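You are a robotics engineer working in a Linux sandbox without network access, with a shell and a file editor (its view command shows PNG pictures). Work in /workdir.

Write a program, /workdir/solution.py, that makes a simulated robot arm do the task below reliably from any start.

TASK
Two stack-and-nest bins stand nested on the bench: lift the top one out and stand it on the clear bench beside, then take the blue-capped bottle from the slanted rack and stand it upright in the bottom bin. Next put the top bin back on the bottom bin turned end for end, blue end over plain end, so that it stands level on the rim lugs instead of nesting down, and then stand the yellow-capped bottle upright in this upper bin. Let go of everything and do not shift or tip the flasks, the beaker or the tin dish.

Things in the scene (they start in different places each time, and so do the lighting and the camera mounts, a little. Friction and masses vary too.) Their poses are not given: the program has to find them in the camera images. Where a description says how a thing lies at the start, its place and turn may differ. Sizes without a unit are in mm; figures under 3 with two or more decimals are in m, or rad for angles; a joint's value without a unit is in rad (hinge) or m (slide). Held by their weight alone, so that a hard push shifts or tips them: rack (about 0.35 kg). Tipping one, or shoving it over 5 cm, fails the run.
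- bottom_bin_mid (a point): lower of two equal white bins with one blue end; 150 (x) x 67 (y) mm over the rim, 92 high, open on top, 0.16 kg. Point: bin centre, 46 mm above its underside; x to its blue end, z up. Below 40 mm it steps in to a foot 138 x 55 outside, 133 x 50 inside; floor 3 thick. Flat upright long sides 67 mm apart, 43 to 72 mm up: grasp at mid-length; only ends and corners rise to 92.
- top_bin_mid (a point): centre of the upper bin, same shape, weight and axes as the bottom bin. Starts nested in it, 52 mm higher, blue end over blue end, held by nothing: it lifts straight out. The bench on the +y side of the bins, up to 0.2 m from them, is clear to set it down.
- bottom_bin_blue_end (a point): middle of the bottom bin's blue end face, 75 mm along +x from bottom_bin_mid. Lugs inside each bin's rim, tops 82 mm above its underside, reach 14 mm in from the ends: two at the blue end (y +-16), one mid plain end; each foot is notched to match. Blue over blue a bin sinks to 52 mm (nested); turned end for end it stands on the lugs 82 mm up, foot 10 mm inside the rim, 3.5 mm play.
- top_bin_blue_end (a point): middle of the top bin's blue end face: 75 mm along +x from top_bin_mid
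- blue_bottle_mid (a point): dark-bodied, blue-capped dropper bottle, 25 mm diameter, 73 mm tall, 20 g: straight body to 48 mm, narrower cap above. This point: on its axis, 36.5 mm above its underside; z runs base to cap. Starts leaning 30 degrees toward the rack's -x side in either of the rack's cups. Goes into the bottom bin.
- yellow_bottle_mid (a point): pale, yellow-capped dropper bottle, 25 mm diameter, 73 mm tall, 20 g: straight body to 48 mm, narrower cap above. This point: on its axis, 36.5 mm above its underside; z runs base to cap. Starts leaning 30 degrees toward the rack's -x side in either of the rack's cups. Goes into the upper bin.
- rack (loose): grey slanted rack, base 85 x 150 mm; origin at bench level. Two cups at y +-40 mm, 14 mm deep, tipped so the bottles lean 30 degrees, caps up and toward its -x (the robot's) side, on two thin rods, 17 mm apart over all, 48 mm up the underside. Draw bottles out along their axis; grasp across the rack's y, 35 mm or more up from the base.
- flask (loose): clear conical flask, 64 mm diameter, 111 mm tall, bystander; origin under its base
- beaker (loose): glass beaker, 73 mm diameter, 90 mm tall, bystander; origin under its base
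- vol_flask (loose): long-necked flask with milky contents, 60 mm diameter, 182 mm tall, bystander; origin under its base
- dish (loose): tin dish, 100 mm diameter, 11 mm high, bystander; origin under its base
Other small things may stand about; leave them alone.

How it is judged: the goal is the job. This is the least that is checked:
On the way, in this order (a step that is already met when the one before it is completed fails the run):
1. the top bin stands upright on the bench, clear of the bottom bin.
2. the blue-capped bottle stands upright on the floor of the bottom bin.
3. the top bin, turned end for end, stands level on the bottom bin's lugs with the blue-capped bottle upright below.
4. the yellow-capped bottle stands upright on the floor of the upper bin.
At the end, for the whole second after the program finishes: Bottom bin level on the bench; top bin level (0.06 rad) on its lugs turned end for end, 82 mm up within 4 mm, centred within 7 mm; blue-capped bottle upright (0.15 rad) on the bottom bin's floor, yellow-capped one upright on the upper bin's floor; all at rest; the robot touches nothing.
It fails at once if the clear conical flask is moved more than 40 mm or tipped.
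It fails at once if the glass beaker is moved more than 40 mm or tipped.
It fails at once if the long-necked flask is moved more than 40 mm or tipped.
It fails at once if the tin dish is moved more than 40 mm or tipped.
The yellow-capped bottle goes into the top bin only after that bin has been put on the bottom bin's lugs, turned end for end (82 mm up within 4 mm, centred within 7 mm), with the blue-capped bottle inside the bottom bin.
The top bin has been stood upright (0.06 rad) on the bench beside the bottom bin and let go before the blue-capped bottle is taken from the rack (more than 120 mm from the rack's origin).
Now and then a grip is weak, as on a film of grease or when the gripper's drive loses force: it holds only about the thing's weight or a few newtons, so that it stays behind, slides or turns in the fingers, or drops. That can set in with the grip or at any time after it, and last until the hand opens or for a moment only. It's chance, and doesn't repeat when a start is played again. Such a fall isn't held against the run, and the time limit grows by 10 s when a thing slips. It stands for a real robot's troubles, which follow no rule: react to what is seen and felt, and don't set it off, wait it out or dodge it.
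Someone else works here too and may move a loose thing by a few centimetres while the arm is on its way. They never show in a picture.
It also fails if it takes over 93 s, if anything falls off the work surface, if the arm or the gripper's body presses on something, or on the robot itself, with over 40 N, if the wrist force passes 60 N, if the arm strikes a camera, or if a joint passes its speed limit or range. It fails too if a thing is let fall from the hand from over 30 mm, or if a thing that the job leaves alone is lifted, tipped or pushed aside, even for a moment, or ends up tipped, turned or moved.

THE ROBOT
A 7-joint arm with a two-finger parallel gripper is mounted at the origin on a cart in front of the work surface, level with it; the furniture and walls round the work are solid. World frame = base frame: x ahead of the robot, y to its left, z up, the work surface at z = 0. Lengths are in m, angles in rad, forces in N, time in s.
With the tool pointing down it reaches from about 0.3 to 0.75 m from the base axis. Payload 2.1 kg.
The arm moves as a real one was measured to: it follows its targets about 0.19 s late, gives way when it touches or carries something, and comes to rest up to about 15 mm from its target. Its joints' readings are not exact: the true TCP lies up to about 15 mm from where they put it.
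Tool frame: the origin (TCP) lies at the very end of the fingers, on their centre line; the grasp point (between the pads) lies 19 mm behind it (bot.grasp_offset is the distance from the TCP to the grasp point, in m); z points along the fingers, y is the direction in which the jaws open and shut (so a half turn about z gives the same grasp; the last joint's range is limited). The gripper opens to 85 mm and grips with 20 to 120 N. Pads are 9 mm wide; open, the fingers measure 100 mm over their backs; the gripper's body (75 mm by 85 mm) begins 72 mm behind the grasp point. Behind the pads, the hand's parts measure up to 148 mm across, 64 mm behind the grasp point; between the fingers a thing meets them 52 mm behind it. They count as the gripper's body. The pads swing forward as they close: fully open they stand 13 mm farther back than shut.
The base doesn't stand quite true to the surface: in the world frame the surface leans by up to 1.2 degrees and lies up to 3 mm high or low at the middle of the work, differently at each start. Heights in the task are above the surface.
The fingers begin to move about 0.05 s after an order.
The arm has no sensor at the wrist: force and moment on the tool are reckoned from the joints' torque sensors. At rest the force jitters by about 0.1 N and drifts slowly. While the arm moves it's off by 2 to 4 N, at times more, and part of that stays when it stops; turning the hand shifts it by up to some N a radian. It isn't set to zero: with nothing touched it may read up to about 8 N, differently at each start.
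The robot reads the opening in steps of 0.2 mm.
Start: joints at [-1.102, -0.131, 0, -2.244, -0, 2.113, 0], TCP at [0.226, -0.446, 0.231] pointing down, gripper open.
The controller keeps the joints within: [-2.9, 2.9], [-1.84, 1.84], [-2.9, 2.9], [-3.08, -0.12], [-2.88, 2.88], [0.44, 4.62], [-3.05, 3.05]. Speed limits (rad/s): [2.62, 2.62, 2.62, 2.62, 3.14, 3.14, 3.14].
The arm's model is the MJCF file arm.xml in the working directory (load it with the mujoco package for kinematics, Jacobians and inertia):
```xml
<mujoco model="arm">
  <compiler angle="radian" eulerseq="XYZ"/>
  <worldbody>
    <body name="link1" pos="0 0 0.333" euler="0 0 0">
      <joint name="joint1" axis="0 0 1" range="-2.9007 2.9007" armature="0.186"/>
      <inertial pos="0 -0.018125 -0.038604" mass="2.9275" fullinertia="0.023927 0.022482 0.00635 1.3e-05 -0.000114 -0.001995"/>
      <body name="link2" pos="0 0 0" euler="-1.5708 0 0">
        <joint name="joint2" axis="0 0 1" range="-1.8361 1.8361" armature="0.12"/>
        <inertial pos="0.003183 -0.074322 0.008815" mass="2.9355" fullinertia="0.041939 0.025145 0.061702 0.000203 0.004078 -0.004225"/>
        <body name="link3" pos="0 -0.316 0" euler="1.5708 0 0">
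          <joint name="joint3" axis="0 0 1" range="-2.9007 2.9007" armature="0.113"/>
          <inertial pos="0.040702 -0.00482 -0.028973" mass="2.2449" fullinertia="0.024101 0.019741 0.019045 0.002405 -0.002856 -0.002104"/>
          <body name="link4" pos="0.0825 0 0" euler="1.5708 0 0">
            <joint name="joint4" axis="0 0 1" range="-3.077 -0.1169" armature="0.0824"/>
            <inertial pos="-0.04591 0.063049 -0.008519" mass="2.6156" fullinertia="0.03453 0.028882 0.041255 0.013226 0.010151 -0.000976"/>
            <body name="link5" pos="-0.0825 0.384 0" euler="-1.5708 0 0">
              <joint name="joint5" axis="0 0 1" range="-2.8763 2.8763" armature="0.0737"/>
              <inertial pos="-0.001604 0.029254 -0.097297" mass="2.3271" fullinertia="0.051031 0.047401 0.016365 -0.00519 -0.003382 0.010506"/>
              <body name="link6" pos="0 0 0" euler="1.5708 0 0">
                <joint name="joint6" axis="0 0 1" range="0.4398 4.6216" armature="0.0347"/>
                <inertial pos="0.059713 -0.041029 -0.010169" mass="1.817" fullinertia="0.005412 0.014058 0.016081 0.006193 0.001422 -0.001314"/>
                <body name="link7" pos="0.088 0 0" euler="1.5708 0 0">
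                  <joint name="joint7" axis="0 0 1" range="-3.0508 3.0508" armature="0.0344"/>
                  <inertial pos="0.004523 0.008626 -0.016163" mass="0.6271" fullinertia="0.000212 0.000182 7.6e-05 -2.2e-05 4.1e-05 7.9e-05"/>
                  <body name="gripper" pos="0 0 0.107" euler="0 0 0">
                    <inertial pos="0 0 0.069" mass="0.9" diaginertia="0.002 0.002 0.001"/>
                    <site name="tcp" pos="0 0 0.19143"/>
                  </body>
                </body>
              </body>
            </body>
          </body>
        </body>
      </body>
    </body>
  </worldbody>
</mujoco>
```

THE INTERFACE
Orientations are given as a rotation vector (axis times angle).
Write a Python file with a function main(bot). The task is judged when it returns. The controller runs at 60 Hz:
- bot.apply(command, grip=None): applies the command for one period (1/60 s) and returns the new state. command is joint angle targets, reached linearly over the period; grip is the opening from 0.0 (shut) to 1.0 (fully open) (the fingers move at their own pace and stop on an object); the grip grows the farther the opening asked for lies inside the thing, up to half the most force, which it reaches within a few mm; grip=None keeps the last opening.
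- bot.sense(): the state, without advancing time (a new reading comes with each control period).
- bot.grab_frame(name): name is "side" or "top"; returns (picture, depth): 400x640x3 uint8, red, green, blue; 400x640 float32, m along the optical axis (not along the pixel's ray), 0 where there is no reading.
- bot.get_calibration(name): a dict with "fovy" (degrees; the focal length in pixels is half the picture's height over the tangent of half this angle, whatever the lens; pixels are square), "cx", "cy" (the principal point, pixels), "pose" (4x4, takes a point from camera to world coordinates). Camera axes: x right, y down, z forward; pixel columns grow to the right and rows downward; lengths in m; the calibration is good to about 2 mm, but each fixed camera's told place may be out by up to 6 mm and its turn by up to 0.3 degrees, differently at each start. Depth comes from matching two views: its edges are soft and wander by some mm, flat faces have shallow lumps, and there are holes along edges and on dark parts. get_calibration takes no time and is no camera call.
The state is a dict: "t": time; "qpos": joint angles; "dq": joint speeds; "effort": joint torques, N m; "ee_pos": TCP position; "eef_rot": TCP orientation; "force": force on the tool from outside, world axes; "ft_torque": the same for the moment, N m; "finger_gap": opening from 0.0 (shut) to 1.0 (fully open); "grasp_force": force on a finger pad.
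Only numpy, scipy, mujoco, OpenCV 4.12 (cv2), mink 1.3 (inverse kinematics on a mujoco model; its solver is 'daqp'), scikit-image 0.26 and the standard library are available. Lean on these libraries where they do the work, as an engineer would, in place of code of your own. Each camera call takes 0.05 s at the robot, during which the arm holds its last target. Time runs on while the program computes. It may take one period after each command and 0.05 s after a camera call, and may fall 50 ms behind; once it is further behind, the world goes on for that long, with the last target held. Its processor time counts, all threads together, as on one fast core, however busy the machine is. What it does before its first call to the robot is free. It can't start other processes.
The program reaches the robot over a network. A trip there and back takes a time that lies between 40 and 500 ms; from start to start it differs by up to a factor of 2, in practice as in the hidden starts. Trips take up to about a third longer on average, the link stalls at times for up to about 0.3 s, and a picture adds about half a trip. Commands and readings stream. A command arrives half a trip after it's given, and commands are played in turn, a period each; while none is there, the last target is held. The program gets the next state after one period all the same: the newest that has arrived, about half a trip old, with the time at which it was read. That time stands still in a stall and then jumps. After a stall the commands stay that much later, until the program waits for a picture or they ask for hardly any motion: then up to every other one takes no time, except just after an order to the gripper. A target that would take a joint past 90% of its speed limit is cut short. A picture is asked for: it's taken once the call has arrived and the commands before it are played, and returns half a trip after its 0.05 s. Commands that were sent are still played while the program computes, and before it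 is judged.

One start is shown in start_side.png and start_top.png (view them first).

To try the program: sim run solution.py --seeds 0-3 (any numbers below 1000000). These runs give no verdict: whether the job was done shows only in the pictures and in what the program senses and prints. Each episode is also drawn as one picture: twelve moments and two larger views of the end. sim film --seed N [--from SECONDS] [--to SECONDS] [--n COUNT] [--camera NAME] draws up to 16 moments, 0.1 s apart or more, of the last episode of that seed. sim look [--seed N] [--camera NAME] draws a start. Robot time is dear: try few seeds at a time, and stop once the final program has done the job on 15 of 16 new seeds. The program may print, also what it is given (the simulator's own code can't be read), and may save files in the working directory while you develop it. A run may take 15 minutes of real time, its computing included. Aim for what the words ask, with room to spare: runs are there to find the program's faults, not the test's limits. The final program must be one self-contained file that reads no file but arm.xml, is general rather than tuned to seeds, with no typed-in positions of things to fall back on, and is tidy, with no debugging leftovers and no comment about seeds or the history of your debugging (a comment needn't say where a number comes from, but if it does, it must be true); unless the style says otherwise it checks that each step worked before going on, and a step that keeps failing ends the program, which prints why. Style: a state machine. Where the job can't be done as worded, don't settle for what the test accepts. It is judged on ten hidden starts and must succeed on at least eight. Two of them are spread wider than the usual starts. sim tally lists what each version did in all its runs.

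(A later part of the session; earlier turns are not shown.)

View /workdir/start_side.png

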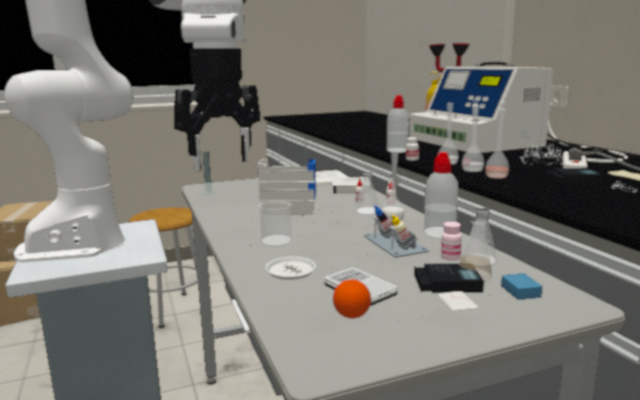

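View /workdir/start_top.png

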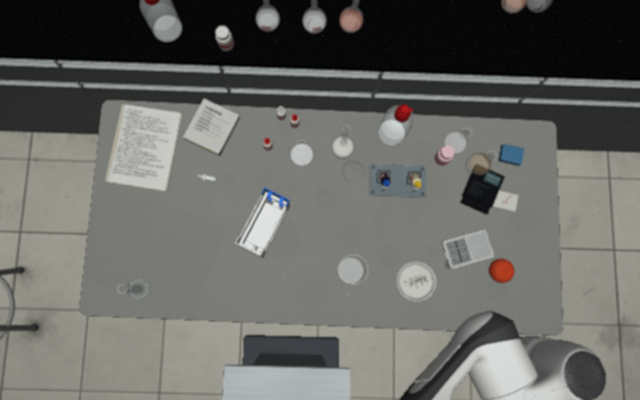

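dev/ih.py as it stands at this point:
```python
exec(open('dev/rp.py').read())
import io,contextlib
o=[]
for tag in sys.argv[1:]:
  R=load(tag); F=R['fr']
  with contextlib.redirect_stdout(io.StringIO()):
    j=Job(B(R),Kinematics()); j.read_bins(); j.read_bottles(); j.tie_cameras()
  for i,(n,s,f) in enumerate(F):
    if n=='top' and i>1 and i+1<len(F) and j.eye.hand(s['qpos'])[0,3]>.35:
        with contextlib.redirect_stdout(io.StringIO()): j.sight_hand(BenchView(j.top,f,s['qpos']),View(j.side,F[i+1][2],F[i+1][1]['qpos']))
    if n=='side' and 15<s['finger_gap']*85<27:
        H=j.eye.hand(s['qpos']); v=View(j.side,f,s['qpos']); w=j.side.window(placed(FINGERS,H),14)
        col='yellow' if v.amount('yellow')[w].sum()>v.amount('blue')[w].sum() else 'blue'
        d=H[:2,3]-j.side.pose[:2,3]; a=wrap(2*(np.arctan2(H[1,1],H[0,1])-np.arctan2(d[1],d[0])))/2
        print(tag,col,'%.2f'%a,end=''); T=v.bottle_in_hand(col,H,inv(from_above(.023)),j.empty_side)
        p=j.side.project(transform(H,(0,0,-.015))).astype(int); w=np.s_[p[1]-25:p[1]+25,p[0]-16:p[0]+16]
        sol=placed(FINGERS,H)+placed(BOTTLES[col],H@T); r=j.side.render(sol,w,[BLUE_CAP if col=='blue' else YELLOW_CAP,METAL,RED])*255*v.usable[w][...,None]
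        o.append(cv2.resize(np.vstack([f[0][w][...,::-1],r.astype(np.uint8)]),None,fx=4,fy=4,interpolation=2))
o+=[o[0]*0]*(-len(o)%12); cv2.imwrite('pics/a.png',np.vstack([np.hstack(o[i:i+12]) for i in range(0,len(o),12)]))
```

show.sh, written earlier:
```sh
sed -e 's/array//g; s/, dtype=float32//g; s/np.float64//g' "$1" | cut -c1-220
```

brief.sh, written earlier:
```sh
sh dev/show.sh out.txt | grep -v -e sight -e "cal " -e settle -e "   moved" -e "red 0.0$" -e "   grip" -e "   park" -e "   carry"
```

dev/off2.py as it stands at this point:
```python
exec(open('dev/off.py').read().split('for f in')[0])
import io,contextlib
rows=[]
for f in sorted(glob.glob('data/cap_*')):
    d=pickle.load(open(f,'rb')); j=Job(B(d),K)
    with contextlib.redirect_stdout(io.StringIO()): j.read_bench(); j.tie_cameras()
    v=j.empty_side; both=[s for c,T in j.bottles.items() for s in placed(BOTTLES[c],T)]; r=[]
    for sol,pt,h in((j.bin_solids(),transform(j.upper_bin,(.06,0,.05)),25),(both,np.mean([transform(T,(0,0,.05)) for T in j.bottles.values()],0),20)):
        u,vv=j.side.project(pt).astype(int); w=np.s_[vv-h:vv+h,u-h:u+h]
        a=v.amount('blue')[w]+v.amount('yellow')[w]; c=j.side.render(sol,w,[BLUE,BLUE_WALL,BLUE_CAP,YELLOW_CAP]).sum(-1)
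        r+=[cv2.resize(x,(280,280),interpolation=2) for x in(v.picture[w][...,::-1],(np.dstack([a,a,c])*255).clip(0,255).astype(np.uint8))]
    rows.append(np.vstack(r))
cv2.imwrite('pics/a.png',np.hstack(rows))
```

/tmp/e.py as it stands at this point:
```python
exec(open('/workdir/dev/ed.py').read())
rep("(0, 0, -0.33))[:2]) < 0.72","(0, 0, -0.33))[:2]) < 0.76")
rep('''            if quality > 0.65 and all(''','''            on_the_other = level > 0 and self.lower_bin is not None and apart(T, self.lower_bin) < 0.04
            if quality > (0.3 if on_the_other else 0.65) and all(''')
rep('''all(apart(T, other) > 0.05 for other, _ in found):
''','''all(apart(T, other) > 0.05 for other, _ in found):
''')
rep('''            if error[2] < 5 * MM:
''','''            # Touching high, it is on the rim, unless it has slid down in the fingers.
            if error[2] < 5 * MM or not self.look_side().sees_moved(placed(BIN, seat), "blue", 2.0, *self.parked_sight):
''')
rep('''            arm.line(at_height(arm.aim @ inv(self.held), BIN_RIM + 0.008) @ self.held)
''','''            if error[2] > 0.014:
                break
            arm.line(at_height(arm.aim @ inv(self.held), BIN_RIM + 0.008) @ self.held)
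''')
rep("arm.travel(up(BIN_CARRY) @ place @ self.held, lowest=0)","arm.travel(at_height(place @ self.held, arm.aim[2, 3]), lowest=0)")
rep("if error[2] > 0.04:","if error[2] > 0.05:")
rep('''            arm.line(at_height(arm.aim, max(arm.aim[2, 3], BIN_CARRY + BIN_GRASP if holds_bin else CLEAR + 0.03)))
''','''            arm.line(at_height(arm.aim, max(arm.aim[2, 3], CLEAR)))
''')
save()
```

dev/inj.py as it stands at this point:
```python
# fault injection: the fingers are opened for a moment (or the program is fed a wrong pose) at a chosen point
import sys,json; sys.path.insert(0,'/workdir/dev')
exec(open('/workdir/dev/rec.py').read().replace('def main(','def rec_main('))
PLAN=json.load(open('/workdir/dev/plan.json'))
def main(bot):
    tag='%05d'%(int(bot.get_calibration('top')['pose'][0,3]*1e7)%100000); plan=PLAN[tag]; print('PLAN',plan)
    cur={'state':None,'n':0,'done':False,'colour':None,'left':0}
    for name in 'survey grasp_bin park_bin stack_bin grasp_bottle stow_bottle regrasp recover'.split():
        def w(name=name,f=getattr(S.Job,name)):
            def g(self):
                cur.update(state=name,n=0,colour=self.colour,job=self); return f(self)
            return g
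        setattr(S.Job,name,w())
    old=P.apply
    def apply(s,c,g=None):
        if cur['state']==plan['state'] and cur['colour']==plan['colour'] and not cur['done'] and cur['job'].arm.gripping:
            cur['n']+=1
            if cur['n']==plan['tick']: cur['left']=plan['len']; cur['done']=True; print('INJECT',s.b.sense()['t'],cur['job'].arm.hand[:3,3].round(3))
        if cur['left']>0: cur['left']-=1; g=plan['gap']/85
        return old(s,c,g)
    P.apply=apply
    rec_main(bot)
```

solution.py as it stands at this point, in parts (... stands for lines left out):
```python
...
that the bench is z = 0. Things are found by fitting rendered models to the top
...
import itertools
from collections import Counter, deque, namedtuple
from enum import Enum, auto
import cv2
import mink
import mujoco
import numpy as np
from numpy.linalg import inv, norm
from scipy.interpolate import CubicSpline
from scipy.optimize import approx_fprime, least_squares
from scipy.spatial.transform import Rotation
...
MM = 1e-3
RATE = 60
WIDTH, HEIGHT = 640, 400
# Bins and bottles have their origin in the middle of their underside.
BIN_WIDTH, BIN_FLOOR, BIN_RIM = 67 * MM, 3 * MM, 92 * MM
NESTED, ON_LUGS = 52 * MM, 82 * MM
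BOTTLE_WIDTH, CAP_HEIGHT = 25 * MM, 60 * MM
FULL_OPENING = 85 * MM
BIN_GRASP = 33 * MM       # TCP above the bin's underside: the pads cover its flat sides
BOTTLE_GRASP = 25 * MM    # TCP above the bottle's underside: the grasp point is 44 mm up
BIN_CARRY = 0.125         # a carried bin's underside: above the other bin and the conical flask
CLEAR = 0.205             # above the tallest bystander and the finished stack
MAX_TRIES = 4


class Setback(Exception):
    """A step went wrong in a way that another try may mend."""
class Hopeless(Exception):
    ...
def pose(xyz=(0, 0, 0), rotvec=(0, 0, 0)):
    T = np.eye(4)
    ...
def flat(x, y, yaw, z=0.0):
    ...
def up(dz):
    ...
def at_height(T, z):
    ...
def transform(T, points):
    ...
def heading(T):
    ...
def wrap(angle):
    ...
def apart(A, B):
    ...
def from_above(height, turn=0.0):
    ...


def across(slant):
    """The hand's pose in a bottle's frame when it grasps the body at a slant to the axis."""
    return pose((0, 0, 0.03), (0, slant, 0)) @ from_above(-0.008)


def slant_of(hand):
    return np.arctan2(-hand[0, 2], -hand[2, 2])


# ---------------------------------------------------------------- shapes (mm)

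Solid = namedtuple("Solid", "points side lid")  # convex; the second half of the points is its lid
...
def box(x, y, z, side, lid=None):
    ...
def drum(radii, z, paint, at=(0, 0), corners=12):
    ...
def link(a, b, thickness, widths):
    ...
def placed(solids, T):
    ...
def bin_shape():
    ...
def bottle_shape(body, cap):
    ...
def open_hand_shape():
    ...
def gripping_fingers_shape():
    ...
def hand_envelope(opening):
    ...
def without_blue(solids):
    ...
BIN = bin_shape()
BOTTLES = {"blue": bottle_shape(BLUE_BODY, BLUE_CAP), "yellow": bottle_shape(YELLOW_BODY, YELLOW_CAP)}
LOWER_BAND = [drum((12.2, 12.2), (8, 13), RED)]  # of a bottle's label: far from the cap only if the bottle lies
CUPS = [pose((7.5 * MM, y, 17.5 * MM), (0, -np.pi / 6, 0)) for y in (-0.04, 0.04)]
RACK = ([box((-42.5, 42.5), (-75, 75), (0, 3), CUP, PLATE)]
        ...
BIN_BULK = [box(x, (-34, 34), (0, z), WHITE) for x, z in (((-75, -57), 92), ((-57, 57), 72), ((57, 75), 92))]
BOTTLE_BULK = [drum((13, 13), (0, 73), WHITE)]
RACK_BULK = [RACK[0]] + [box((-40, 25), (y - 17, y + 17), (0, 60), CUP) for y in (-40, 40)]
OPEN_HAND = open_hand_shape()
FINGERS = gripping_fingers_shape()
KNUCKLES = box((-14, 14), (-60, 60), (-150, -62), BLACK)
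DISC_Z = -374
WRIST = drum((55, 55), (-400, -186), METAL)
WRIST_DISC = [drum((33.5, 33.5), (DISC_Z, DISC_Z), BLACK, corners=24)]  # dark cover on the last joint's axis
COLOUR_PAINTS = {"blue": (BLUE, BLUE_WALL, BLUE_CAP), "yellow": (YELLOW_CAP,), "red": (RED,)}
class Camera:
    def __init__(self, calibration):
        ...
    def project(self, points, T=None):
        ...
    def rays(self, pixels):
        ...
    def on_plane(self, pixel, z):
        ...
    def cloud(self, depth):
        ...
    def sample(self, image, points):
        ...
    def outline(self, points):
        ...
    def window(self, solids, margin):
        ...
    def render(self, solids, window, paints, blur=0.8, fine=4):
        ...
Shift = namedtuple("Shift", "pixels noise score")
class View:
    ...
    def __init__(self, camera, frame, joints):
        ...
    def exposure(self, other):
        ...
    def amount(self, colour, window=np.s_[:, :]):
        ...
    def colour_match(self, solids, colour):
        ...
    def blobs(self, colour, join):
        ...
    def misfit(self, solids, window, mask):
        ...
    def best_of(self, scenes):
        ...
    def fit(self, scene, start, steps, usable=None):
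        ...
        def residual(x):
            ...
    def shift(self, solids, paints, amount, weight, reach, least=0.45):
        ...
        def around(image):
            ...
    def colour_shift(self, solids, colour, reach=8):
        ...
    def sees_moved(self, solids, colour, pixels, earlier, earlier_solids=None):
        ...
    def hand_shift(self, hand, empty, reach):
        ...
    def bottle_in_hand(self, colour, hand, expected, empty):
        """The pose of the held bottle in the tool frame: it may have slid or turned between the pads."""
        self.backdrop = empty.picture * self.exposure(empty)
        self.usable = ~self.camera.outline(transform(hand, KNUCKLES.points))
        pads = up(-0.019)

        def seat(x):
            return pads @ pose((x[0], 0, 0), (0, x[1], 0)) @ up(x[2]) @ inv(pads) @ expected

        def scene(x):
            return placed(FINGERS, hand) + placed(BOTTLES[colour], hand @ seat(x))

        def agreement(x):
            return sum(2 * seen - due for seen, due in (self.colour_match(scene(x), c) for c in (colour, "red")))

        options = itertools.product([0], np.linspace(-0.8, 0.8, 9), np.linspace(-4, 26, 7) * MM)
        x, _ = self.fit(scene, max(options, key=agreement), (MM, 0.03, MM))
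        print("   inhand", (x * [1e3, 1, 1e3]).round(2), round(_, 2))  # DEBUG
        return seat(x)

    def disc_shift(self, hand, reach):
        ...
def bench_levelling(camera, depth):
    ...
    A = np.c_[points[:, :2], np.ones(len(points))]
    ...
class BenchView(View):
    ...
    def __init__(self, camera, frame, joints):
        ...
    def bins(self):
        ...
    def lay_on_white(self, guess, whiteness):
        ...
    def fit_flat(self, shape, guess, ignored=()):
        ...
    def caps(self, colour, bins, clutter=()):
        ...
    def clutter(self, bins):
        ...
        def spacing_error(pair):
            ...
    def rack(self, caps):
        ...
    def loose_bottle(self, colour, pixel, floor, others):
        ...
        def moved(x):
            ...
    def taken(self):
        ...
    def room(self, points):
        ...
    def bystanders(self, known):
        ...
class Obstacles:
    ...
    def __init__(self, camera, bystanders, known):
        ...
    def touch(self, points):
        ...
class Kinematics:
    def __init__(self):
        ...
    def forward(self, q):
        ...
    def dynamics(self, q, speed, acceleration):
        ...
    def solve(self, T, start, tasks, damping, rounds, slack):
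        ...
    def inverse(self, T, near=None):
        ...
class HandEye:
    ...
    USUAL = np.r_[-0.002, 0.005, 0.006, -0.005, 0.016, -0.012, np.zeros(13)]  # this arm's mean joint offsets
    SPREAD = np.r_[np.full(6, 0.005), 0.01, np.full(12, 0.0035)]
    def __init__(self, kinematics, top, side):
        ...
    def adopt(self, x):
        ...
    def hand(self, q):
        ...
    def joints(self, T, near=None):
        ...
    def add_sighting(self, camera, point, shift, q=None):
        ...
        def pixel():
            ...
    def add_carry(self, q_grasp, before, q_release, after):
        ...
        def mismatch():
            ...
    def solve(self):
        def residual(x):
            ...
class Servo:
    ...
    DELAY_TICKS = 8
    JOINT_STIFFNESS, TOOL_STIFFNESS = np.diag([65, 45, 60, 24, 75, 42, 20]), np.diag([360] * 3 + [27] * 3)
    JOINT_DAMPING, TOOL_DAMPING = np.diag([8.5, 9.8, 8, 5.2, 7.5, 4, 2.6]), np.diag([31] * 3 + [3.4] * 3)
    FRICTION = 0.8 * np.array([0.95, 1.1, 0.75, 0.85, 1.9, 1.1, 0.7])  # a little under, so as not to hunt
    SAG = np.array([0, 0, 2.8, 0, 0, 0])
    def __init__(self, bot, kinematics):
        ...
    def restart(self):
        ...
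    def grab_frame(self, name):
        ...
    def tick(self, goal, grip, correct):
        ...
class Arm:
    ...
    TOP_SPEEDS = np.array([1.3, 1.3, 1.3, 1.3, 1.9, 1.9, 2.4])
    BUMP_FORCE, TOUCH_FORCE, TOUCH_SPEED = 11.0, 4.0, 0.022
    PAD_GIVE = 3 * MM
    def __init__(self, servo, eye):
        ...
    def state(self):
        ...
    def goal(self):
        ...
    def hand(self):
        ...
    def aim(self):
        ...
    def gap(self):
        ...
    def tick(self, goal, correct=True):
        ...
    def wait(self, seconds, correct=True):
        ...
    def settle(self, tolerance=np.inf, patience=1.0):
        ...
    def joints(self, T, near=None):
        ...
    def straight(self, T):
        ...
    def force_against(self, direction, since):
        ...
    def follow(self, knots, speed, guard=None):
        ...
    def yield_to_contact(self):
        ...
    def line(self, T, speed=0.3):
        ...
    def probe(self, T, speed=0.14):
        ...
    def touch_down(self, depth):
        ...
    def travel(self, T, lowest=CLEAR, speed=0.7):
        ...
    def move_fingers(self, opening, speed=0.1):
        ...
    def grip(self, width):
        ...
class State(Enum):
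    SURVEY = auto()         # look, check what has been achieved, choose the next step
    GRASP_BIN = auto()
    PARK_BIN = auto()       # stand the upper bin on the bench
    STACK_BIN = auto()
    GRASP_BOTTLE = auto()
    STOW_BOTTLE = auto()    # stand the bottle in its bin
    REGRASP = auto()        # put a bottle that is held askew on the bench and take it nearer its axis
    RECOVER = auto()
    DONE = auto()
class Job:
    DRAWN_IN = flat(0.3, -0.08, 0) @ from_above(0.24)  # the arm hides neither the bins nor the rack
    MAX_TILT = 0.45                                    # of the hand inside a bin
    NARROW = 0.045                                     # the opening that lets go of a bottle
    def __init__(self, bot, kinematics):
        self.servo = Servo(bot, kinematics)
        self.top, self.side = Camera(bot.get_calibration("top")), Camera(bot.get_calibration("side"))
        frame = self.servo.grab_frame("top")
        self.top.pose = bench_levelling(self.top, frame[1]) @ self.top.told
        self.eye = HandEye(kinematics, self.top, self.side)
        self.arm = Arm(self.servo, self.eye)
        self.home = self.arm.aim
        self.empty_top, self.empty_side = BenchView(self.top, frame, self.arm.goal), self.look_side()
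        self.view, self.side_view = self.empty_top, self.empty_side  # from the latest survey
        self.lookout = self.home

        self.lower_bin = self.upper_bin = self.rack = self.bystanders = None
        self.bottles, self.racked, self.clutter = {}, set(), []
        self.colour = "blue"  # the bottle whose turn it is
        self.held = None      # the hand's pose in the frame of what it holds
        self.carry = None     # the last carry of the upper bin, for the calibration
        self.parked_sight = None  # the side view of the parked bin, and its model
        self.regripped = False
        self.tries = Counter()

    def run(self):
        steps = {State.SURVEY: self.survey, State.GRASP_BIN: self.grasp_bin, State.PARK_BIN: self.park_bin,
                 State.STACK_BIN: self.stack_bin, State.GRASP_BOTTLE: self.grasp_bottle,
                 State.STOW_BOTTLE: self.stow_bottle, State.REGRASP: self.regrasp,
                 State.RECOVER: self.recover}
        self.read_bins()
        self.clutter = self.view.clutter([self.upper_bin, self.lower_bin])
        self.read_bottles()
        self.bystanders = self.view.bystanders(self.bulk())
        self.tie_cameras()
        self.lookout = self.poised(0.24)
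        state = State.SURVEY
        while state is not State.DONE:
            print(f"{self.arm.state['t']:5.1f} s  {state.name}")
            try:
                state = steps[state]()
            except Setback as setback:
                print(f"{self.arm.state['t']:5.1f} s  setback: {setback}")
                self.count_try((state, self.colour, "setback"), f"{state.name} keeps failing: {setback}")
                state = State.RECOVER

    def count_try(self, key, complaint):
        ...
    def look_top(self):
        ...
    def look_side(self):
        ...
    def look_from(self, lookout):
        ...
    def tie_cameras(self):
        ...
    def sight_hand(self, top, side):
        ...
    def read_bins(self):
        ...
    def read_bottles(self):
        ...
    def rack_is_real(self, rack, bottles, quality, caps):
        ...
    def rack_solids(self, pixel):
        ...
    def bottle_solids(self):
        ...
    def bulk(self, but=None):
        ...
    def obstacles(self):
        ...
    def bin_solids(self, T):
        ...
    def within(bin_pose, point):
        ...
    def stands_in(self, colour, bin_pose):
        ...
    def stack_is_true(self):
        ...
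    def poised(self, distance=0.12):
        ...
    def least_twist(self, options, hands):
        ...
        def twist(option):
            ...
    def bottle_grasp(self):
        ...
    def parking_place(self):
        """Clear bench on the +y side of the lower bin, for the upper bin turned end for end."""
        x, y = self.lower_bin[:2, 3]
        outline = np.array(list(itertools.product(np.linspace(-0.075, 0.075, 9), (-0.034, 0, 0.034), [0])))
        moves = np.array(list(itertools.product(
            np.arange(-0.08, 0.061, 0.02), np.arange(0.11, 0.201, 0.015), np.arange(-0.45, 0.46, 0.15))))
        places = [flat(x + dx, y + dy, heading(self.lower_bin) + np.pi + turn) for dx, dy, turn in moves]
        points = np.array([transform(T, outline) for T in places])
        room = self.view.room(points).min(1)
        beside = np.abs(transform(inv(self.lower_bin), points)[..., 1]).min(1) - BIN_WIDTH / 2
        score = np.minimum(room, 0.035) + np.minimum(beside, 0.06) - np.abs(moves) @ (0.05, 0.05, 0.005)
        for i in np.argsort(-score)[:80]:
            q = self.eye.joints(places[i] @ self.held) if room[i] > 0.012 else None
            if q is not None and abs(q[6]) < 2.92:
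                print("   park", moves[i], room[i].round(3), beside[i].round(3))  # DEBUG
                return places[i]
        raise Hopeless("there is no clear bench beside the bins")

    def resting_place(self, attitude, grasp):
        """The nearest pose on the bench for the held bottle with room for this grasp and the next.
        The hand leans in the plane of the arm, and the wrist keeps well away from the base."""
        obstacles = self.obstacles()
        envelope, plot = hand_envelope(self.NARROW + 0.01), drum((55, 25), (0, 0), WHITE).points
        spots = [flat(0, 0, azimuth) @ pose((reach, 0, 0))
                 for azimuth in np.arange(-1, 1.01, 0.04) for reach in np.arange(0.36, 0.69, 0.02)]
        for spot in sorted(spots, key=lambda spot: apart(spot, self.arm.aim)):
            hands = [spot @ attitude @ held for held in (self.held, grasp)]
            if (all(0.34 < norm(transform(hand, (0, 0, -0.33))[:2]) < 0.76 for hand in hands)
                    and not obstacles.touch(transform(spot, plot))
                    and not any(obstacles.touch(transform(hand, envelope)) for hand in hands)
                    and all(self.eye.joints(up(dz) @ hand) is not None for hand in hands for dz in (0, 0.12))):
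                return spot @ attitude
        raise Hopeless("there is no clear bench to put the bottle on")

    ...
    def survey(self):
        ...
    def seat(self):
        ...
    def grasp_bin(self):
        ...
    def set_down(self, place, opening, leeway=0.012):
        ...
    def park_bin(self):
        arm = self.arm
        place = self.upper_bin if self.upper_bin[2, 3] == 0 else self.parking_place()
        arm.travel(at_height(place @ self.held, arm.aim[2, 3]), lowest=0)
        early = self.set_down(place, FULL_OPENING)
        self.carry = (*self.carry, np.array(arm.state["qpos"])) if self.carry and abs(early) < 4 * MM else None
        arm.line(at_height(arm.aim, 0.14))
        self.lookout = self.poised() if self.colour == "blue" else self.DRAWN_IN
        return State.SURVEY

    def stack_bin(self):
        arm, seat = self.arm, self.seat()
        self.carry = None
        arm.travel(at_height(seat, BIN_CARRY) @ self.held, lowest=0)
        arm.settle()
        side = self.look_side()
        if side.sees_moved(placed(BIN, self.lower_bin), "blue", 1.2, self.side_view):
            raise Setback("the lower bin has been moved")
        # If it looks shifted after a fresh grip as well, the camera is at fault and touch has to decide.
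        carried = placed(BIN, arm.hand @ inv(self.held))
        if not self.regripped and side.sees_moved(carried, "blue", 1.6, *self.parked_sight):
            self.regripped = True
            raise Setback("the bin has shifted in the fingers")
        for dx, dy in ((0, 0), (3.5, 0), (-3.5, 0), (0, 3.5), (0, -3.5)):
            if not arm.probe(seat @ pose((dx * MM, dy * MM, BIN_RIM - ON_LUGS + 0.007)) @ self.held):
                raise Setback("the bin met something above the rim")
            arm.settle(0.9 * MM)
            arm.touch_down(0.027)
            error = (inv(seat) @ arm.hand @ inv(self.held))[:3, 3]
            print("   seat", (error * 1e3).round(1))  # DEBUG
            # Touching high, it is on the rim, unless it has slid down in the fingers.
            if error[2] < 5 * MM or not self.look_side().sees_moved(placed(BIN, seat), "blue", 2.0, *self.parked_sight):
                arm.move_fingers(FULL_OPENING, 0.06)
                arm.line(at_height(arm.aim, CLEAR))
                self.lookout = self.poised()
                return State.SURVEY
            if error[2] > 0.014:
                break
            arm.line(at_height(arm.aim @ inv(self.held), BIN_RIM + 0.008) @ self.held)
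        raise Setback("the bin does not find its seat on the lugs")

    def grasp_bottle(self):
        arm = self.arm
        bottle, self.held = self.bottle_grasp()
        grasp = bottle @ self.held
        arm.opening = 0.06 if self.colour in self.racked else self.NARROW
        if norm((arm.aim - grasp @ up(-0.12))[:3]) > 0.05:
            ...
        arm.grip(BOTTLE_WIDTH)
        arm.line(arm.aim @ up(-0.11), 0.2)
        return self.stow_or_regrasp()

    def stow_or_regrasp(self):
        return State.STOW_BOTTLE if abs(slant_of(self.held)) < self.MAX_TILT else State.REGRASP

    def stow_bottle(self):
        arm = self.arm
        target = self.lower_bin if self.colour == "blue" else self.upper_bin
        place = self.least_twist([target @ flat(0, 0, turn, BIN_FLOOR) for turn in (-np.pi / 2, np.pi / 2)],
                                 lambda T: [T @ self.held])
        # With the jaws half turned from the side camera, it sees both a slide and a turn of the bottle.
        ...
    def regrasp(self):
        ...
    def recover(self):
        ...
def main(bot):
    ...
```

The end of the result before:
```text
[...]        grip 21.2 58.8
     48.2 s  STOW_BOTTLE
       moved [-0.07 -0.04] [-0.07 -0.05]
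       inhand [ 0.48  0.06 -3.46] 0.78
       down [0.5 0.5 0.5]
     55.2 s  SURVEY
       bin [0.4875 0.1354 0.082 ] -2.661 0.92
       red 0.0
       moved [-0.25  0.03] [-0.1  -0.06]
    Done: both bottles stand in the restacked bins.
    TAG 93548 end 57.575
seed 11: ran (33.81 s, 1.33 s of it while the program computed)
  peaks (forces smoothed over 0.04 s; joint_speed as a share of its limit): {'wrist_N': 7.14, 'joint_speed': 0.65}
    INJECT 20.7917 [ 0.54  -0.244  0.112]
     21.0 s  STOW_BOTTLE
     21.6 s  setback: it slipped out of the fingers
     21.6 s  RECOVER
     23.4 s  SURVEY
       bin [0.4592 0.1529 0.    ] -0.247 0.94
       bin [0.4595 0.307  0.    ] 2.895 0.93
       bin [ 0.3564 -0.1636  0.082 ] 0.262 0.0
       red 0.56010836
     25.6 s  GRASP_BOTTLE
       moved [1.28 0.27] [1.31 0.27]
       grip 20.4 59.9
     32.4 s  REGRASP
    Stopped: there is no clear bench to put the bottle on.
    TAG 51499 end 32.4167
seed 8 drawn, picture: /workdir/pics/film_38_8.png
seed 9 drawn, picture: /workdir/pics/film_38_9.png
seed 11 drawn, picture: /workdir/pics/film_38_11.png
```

```bash
cd /workdir && python - <<'EOF'
exec(open('dev/rp.py').read())
import io,contextlib
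R=load('51499'); F=R['fr']
with contextlib.redirect_stdout(io.StringIO()):
    j=Job(B(R),Kinematics()); j.read_bins(); j.read_bottles(); j.bystanders=j.view.bystanders(j.bulk())
    n,s,f=[x for x in F if x[0]=='top'][-1]; j.view=BenchView(j.top,f,s['qpos']); j.read_bins(); j.read_bottles()
T,held=j.bottle_grasp(); sl=slant_of(held); print(sl)
att=pose((0,0,.0125),(0,-np.sign(sl)*np.pi/2,0))@up(-.03); g=across(np.sign(sl)*np.pi/4)
O=j.obstacles(); env=hand_envelope(.055); plot=drum((55,25),(0,0),WHITE).points
for az in np.arange(-.4,1.01,.04):
  row=''
  for r in np.arange(.36,.69,.02):
    spot=flat(0,0,az)@pose((r,0,0)); H=[spot@att@h for h in (held,g)]
    row+= '.' if not all(.34<norm(transform(h,(0,0,-.33))[:2])<.76 for h in H) else 'p' if O.touch(transform(spot,plot)) else 'a' if O.touch(transform(H[0],env)) else 'b' if O.touch(transform(H[1],env)) else 'k' if any(j.eye.joints(up(d)@h) is None for h in H for d in (0,.12)) else '#'
  print('%5.2f'%az,row)
cv2.imwrite('pics/a.png',cv2.resize((O.heights[90:340,80:520]*1200).astype(np.uint8),None,fx=2.5,fy=2.5))
EOF
```

View /workdir/pics/a.png

```text
1.95
-0.40 ...........pppp..
-0.36 ...........pppp..
-0.32 ...........pppp..
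-0.28 ...........pppp..
-0.24 ...........aaaa..
-0.20 ...........aaap..
-0.16 ...........appp..
-0.12 ...........pppp..
-0.08 ...........pppp..
-0.04 ...........pppp..
-0.00 ...........appp..
 0.04 ...........aapp..
 0.08 ...........aaaa..
 0.12 ...........aaaa..
 0.16 ...........pbaa..
 0.20 ...........ppaa..
 0.24 ...........ppaa..
 0.28 ...........ppap..
 0.32 ...........pppp..
 0.36 ...........pppp..
 0.40 ...........pppa..
 0.44 ...........pppp..
 0.48 ...........pppp..
 0.52 ...........pppp..
 0.56 ...........pppp..
 0.60 ...........pppp..
 0.64 ...........pppp..
 0.68 ...........pppa..
 0.72 ...........ppaa..
 0.76 ...........paaa..
 0.80 ...........aaaa..
 0.84 ...........paaa..
 0.88 ...........paap..
 0.92 ...........aapp..
 0.96 ...........appp..
 1.00 ...........pppp..
```

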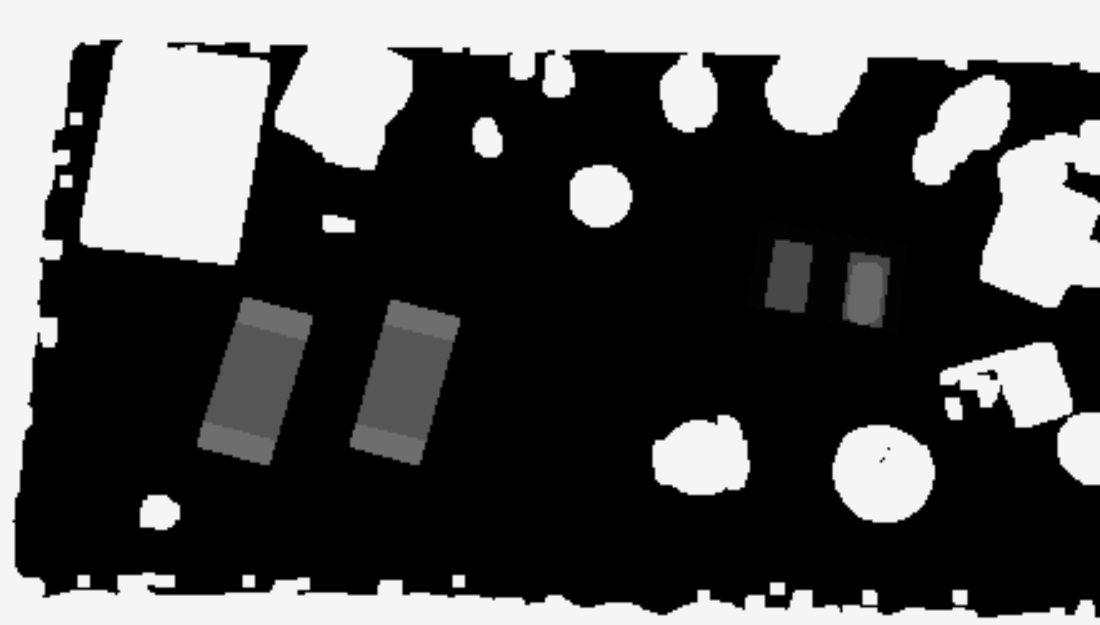

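```bash
cd /workdir && cat > /tmp/e.py <<'EOF'
exec(open('/workdir/dev/ed.py').read())
rep('''The hand leans in the plane of the arm, and''','''The hand leans in or near the plane of the arm, and''')
rep('''        for spot in sorted(spots, key=lambda spot: apart(spot, self.arm.aim)):
''','''        start = self.arm.aim
        spots.sort(key=lambda spot: apart(spot, start))
        for spot in (spot @ flat(0, 0, turn) for turn in (0, 0.4, -0.4) for spot in spots):
''')
save()
EOF
python /tmp/e.py; sim run dev/inj.py --seeds 11 > out.txt 2>&1; sh dev/show.sh out.txt | grep -v -e sight -e "cal " -e settle | awk '/^seed/{p=0;print} /INJECT/{p=1} /peaks/{print} p' | grep -v -e "rack \[" -e "bottles {"
```

```text
seed 11: stopped at 93.01 s: out of time (93.01 s, 2.14 s of it while the program computed)
  peaks (forces smoothed over 0.04 s; joint_speed as a share of its limit): {'wrist_N': 7.28, 'joint_speed': 0.65}
    INJECT 20.7833 [ 0.54  -0.244  0.111]
     21.0 s  STOW_BOTTLE
     21.6 s  setback: it slipped out of the fingers
     21.6 s  RECOVER
     23.4 s  SURVEY
       bin [0.4592 0.1529 0.    ] -0.248 0.94
       bin [0.4594 0.3069 0.    ] 2.897 0.93
       red 0.8959724
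     25.6 s  GRASP_BOTTLE
       moved [1.58 0.18] [1.6  0.25]
       grip 20.4 59.9
     32.3 s  REGRASP
       rest [ 0.593 -0.132  0.012] 1.95
       down [ 1.6 -0.2  0.8]
       grip 20.4 59.6
     41.5 s  REGRASP
       rest [ 0.5   -0.144  0.   ] 0.79
       down [-0.8  0.  -0.1]
       grip 20.0 57.0
     57.4 s  STOW_BOTTLE
       moved [-0.4   0.39] [-0.4   0.39]
       inhand [-5.36 -0.05  1.07] 0.8
       down [-0.  -0.8 -1.4]
     63.6 s  SURVEY
       bin [0.4592 0.1528 0.    ] -0.25 0.93
       bin [0.4594 0.3069 0.    ] 2.896 0.93
       red 0.0
     65.6 s  GRASP_BIN
       moved [-0.2   0.46] [-0.2   0.45]
       grip 64.7 66.9
     71.7 s  STACK_BIN
       moved [-0.39  0.39] [-0.38  0.39]
       moved [-0.2   0.46] [-0.34  0.56]
       seat [-0.3 -0.2  0.2]
     77.0 s  SURVEY
       bin [0.4598 0.1533 0.082 ] 2.894 0.92
       moved [-0.14  0.47] [-0.34  0.36]
     79.4 s  GRASP_BOTTLE
       moved [ 0.39 -0.33] [ 0.38 -0.33]
       grip 21.1 58.8
     84.5 s  STOW_BOTTLE
       moved [-0.34  0.36] [-0.34  0.36]
       inhand [ 3.67  0.   -2.24] -0.19
       down [ 0.4 -0.5 -1.1]
     91.3 s  SURVEY
seed 11 drawn, picture: /workdir/pics/film_39_11.png
```

```bash
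cd /workdir && cat > /tmp/e.py <<'EOF'
exec(open('/workdir/dev/ed.py').read())
rep('''def slant_of(hand):''','''def wrist_reach(hand):
    """How far the wrist is from the base's axis."""
    return norm(transform(hand, (0, 0, -0.33))[:2])


def slant_of(hand):''')
rep("0.34 < norm(transform(hand, (0, 0, -0.33))[:2]) < 0.76","0.34 < wrist_reach(hand) < 0.76")
rep('''        self.lookout = self.poised(0.24)
''','''        far_back = self.poised(0.24)  # a sighting from another height helps the calibration
        self.lookout = far_back if wrist_reach(far_back) > 0.28 else self.poised()
''')
rep("self.usable = ~self.camera.outline(transform(hand, KNUCKLES.points))","self.usable = empty.usable & ~self.camera.outline(transform(hand, KNUCKLES.points))")
rep('''        self.view, self.side_view = self.empty_top''','''        self.empty_side.usable = ~self.side.outline(transform(self.home, hand_envelope(FULL_OPENING)))
        self.view, self.side_view = self.empty_top''')
rep('''        x, _ = self.fit(scene, max(options, key=agreement), (MM, 0.03, MM))
        print("   inhand", (x * [1e3, 1, 1e3]).round(2), round(_, 2))  # DEBUG
        return seat(x)
''','''        guess = max(options, key=agreement)
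        x, quality = self.fit(scene, guess, (MM, 0.03, MM))
        print("   inhand", (x * [1e3, 1, 1e3]).round(2), round(quality, 2), np.round(guess, 3))  # DEBUG
        return seat(x if quality > 0.3 else guess)
''')
save()
EOF
python /tmp/e.py; python dev/ih.py 67586 93548 35901 61586 | head -20; python - <<'EOF'
exec(open('dev/rp.py').read())
import io,contextlib
for tag in '67586 61586 12095 41280'.split():
  R=load(tag)
  with contextlib.redirect_stdout(io.StringIO()): j=Job(B(R),Kinematics())
  C=j.side.cloud(j.empty_side.depth); T=j.top.cloud(j.empty_top.depth)
  m=(T[...,0]>.25)&(T[...,0]<.42)&(T[...,1]>.35)&(T[...,1]<.62)&(T[...,2]>.04); p=np.median(T[m],0); print(tag,p.round(3),T[m][:,2].max().round(3))
  im=j.empty_side.picture.copy()
  for z in (0,.1,.125): u,v=j.side.project((p[0],p[1],z)).round().astype(int); im[v,u+5:u+12]=(255,0,0)
  cv2.imwrite('/tmp/r%s.png'%tag,cv2.resize(im[v-15:v+60,u-20:u+20,::-1],None,fx=6,fy=6,interpolation=2))
cv2.imwrite('pics/a.png',np.hstack([cv2.imread('/tmp/r%s.png'%t) for t in '67586 61586 12095 41280'.split()]))
# wide racks
K=j.eye.kinematics; worst=[]
for x in (.47,.53,.6,.7):
 for y in (-.12,-.24,-.35):
  for yaw in (-.6,0,.6):
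   for cup in CUPS:
    Bt=flat(x,y,yaw)@cup; q=j.eye.joints(Bt@from_above(.145))
    if q is None: print(x,y,yaw,'unreachable'); continue
    j.servo.goal=q
    try:
        k=j.arm.straight(Bt@from_above(.09)); j.servo.goal=k[-1]; k2=j.arm.straight(Bt@from_above(.025)); H=j.eye.hand(k2[-1]); e=np.arccos(min(1,-H[:3,2]@Bt[:3,2]))
        worst.append((round(e,3),x,y,yaw,round(wrist_reach(Bt@from_above(.145)),2),k2[-1].round(2).tolist()))
    except Setback as s: print(x,y,yaw,s)
for w in sorted(worst)[-8:]: print(w)
print(min(w[4] for w in worst))
EOF
```

View /workdir/pics/a.png

```text
67586 blue 0.80   inhand [-0.3  -0.    0.12] 0.43 [0.    0.    0.001]
67586 yellow 0.80   inhand [-0.4  -0.03  0.38] 0.79 [ 0.     0.    -0.004]
93548 blue -0.80   inhand [ 1.51 -0.02 -1.66] 0.9 [ 0.    -0.2   -0.004]
93548 yellow -0.80   inhand [ 0.94  0.09 -1.41] 0.78 [ 0.     0.    -0.004]
35901 blue -0.81   inhand [-0.32 -0.01 -0.03] 0.73 [0.    0.    0.001]
35901 yellow -0.81   inhand [2.45 0.   1.28] 0.82 [0.    0.    0.001]
61586 blue 0.79   inhand [-3.71  0.1   5.32] 0.63 [0.    0.    0.006]
61586 yellow 0.79   inhand [-0.16 -0.01 -1.16] 0.81 [ 0.     0.    -0.004]
67586 [0.335 0.38  0.065] 0.094
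61586 [0.329 0.379 0.068] 0.098
12095 [0.328 0.388 0.065] 0.099
41280 [0.33  0.381 0.067] 0.095
(np.float64(0.012), 0.53, -0.12, 0, np.float64(0.31), [0.19, 0.26, -0.21, -2.4, 2.01, 3.07, -2.01])
(np.float64(0.013), 0.47, -0.12, -0.6, np.float64(0.26), [-0.47, 0.13, 0.03, -2.56, -2.2, 3.06, 2.34])
(np.float64(0.015), 0.47, -0.24, -0.6, np.float64(0.31), [-0.74, 0.26, 0.21, -2.4, -2.01, 3.08, 2.03])
(np.float64(0.015), 0.47, -0.12, 0, np.float64(0.25), [-0.01, 0.14, -0.06, -2.54, 2.26, 3.07, -2.32])
(np.float64(0.015), 0.53, -0.24, -0.6, np.float64(0.37), [-0.39, 0.35, -0.1, -2.28, -1.67, 3.14, 1.78])
(np.float64(0.02), 0.53, -0.24, -0.6, np.float64(0.35), [-0.08, 0.38, -0.56, -2.5, -0.8, 3.44, 0.87])
(np.float64(0.022), 0.6, -0.12, 0, np.float64(0.38), [-0.16, 0.38, 0.17, -2.25, 1.55, 3.19, -1.59])
(np.float64(0.032), 0.47, -0.35, -0.6, np.float64(0.36), [-0.73, 0.37, 0.18, -2.28, 1.6, 3.21, -1.61])
0.25
```

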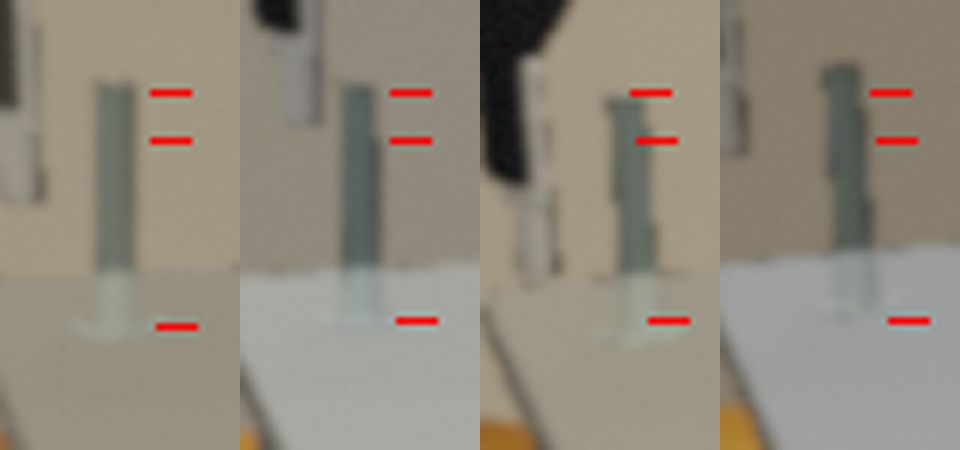

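```bash
cd /workdir && cat > /tmp/e.py <<'EOF'
exec(open('/workdir/dev/ed.py').read())
rep("BIN_CARRY = 0.125         # a carried bin's underside: above the other bin and the conical flask","BIN_CARRY = 0.145         # a carried bin's underside: above the other bin and the glassware near it")
rep('''        room = self.view.room(points).min(1)
''','''        knuckles = np.array([transform(T, [(0, -0.062, 0), (0, 0.062, 0)]) for T in places])
        room = self.view.room(np.hstack([points, knuckles])).min(1)
''')
rep("if room[i] > 0.012 else","if room[i] > 0.016 else")
rep('''        arm.line(at_height(arm.aim, 0.14))
''','''        arm.line(at_height(arm.aim, BIN_CARRY))
''')
rep("arm.travel(at_height(seat, BIN_CARRY) @ self.held, lowest=0)","arm.travel(at_height(seat, BIN_CARRY) @ self.held, lowest=0)")
save()
EOF
python /tmp/e.py; python - <<'EOF'
exec(open('dev/rp.py').read())
import io,contextlib
R=load('67586')
with contextlib.redirect_stdout(io.StringIO()): j=Job(B(R),Kinematics())
rng=np.random.default_rng(0); W=[]
for _ in range(200):
    x,y,yaw=rng.uniform(.49,.69),rng.uniform(-.33,-.14),rng.uniform(-.55,.55)
    Bt=flat(x,y,yaw)@CUPS[rng.integers(2)]; q=j.eye.joints(Bt@from_above(.145))
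    j.servo.goal=q; k=j.arm.straight(Bt@from_above(.09)); j.servo.goal=k[-1]; k2=j.arm.straight(Bt@from_above(.025)); j.servo.goal=k2[-1]; k3=j.arm.straight(j.arm.aim@up(-.11))
    W.append((np.abs(k2[-1]-k2[0]).max(),np.abs(k3[2]-k3[0]).max(),np.abs(k3[-1]-k3[0]).max(),x,y,yaw,q[4],k2[-1][4],k2[-1][5]))
W=np.array(W); print(np.quantile(W[:,:3],[.5,.75,.9,.99],axis=0).round(2)); print(W[np.argsort(-W[:,0])[:8]].round(2))
for tag in '61586 35901 93548 67586 64136'.split():
    R=load(tag); Q=np.array([s['qpos'] for _,_,s in R['log']]); print(tag,Q[:,4].min().round(2),Q[:,4].max().round(2))
EOF
```

```text
[[0.2  0.11 0.34]
 [0.23 0.12 0.39]
 [0.32 0.13 0.49]
 [0.53 0.15 0.76]]
[[ 0.63  0.14  0.76  0.52 -0.18 -0.53 -0.5  -1.41  3.22]
 [ 0.59  0.15  0.82  0.49 -0.17 -0.51 -0.77 -1.81  3.06]
 [ 0.53  0.16  0.83  0.51 -0.14  0.08  0.82  1.8   3.02]
 [ 0.48  0.13  0.73  0.51 -0.2  -0.54 -0.77 -1.67  3.1 ]
 [ 0.43  0.14  0.46  0.52 -0.19 -0.24  0.26  0.    3.44]
 [ 0.42  0.13  0.65  0.54 -0.21 -0.26  0.71  1.52  3.15]
 [ 0.42  0.14  0.44  0.54 -0.17 -0.36 -0.49 -1.1   3.3 ]
 [ 0.41  0.13  0.6   0.54 -0.21 -0.46 -0.59 -1.35  3.23]]
61586 -0.14 1.41
35901 -0.02 1.62
93548 -0.05 1.42
67586 -0.02 1.39
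64136 -0.02 0.99
```

```bash
cd /workdir && cat > dev/inj3.py <<'EOF'
# forces each "it has been moved" branch once, and a bottle read as turned in the fingers
import sys; sys.path.insert(0,'/workdir/dev')
exec(open('/workdir/dev/rec.py').read().replace('def main(','def rec_main('))
def main(bot):
    odd=int(bot.get_calibration('top')['pose'][0,3]*1e7)%2
    todo={'grasp_bin','grasp_bottle','stow_bottle'}; old=S.View.sees_moved
    def sm(s,*a,**k):
        r=old(s,*a,**k); n=sys._getframe(1).f_code.co_name
        if n in todo: todo.discard(n); print('FORCED',n); return True
        return r
    S.View.sees_moved=sm
    rec_main(bot)
EOF
sim run dev/inj3.py --seeds 12,13 > out.txt 2>&1; sh dev/brief.sh | grep -v -e "bottles {"
```

```text
seed 12: ran (76.0 s, 2.04 s of it while the program computed)
  peaks (forces smoothed over 0.04 s; joint_speed as a share of its limit): {'wrist_N': 8.22, 'joint_speed': 0.69}
  printed:
       bin [0.4424 0.1925 0.052 ] -0.034 0.94
       rack [ 0.6257 -0.1864] 0.097 0.89
      0.3 s  SURVEY
       bin [0.4424 0.1925 0.052 ] -0.034 0.94
       rack [ 0.6256 -0.1865] 0.096 0.89
      2.1 s  GRASP_BIN
    FORCED grasp_bin
      4.5 s  setback: the upper bin has been moved
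      4.5 s  RECOVER
      5.9 s  SURVEY
       bin [0.4424 0.1925 0.052 ] -0.033 0.94
       rack [ 0.6256 -0.1864] 0.097 0.89
      8.0 s  GRASP_BIN
     13.0 s  PARK_BIN
       down [0.4 0.2 1.9]
     19.8 s  SURVEY
       bin [0.4421 0.1925 0.    ] -0.035 0.94
       bin [0.4651 0.3622 0.    ] 3.107 0.91
       bin [ 0.5371 -0.1748  0.082 ] -0.628 0.0
       rack [ 0.6256 -0.1864] 0.097 0.89
     22.3 s  GRASP_BOTTLE
    FORCED grasp_bottle
     23.6 s  setback: the bottle has been moved
     23.6 s  RECOVER
     25.7 s  SURVEY
       bin [0.4421 0.1924 0.    ] -0.036 0.94
       bin [0.4651 0.3622 0.    ] 3.107 0.91
       rack [ 0.6257 -0.1864] 0.097 0.89
     27.7 s  GRASP_BOTTLE
     33.5 s  STOW_BOTTLE
    FORCED stow_bottle
       bin [0.4421 0.1924 0.    ] -0.036 0.94
       bin [0.4651 0.3622 0.    ] 3.106 0.91
     38.1 s  STOW_BOTTLE
       inhand [ 0.  0. -4.] 0.0 [ 0.     0.    -0.004]
       down [ 0.3 -0.5  0.3]
     44.9 s  SURVEY
       bin [0.4421 0.1923 0.    ] -0.036 0.92
       bin [0.4653 0.3622 0.    ] 3.108 0.91
       rack [ 0.6255 -0.1873] 0.094 0.81
     46.9 s  GRASP_BIN
     53.6 s  STACK_BIN
       seat [ 0.5 -0.3  0.4]
     58.5 s  SURVEY
       bin [0.4418 0.1932 0.082 ] 3.104 0.91
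       rack [ 0.6255 -0.1872] 0.094 0.8
     60.7 s  GRASP_BOTTLE
     65.5 s  STOW_BOTTLE
       inhand [ 0.  0. -4.] 0.0 [ 0.     0.    -0.004]
       down [2.3 0.1 0.1]
     72.4 s  SURVEY
       bin [0.4418 0.1931 0.082 ] 3.103 0.9
    Done: both bottles stand in the restacked bins.
    TAG 15759 end 74.4583
seed 13: ran (74.08 s, 2.23 s of it while the program computed)
  peaks (forces smoothed over 0.04 s; joint_speed as a share of its limit): {'wrist_N': 7.52, 'joint_speed': 0.7}
  printed:
       bin [0.4935 0.1597 0.052 ] -0.069 0.95
       rack [ 0.6366 -0.1819] 0.273 0.91
      0.2 s  SURVEY
       bin [0.4935 0.1597 0.052 ] -0.069 0.95
       rack [ 0.6366 -0.1819] 0.272 0.91
      2.1 s  GRASP_BIN
    FORCED grasp_bin
      4.2 s  setback: the upper bin has been moved
      4.2 s  RECOVER
      5.6 s  SURVEY
       bin [0.4935 0.1597 0.052 ] -0.069 0.95
       rack [ 0.6365 -0.1819] 0.271 0.91
      7.5 s  GRASP_BIN
     12.5 s  PARK_BIN
       down [-1.3  3.1  1.8]
     19.3 s  SURVEY
       bin [0.4933 0.1598 0.    ] -0.07 0.94
       bin [0.474  0.3251 0.    ] 3.065 0.91
       bin [ 0.5443 -0.1954  0.082 ] -0.262 0.0
       rack [ 0.6366 -0.1819] 0.272 0.91
     21.9 s  GRASP_BOTTLE
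    FORCED grasp_bottle
     23.6 s  setback: the bottle has been moved
     23.6 s  RECOVER
     25.8 s  SURVEY
       bin [0.4933 0.1598 0.    ] -0.07 0.94
       bin [0.474  0.3251 0.    ] 3.065 0.91
       rack [ 0.6365 -0.1819] 0.272 0.91
     27.8 s  GRASP_BOTTLE
     33.5 s  STOW_BOTTLE
    FORCED stow_bottle
       bin [0.4933 0.1598 0.    ] -0.07 0.94
       bin [0.474  0.3251 0.    ] 3.065 0.91
     37.6 s  STOW_BOTTLE
       inhand [ 0.7   0.03 -3.1 ] 0.9 [ 0.     0.    -0.004]
       down [ 0.8 -1.2 -0.3]
     44.4 s  SURVEY
       bin [0.4933 0.1597 0.    ] -0.071 0.93
       bin [0.474  0.3251 0.    ] 3.065 0.91
       rack [ 0.6369 -0.183 ] 0.275 0.82
     46.4 s  GRASP_BIN
     52.6 s  STACK_BIN
       seat [-0.3  0.3  0.3]
     57.7 s  SURVEY
       bin [0.4937 0.1597 0.082 ] 3.07 0.93
       rack [ 0.6368 -0.183 ] 0.273 0.82
     59.8 s  GRASP_BOTTLE
     64.3 s  STOW_BOTTLE
       inhand [ 2.2   0.01 -2.72] 0.88 [ 0.     0.    -0.004]
       down [ 0.5 -0.2 -1.5]
     70.8 s  SURVEY
       bin [0.4937 0.1597 0.082 ] 3.07 0.92
    Done: both bottles stand in the restacked bins.
    TAG 57945 end 72.575
seed 12 drawn, picture: /workdir/pics/film_41_12.png
seed 13 drawn, picture: /workdir/pics/film_41_13.png
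2 run
```

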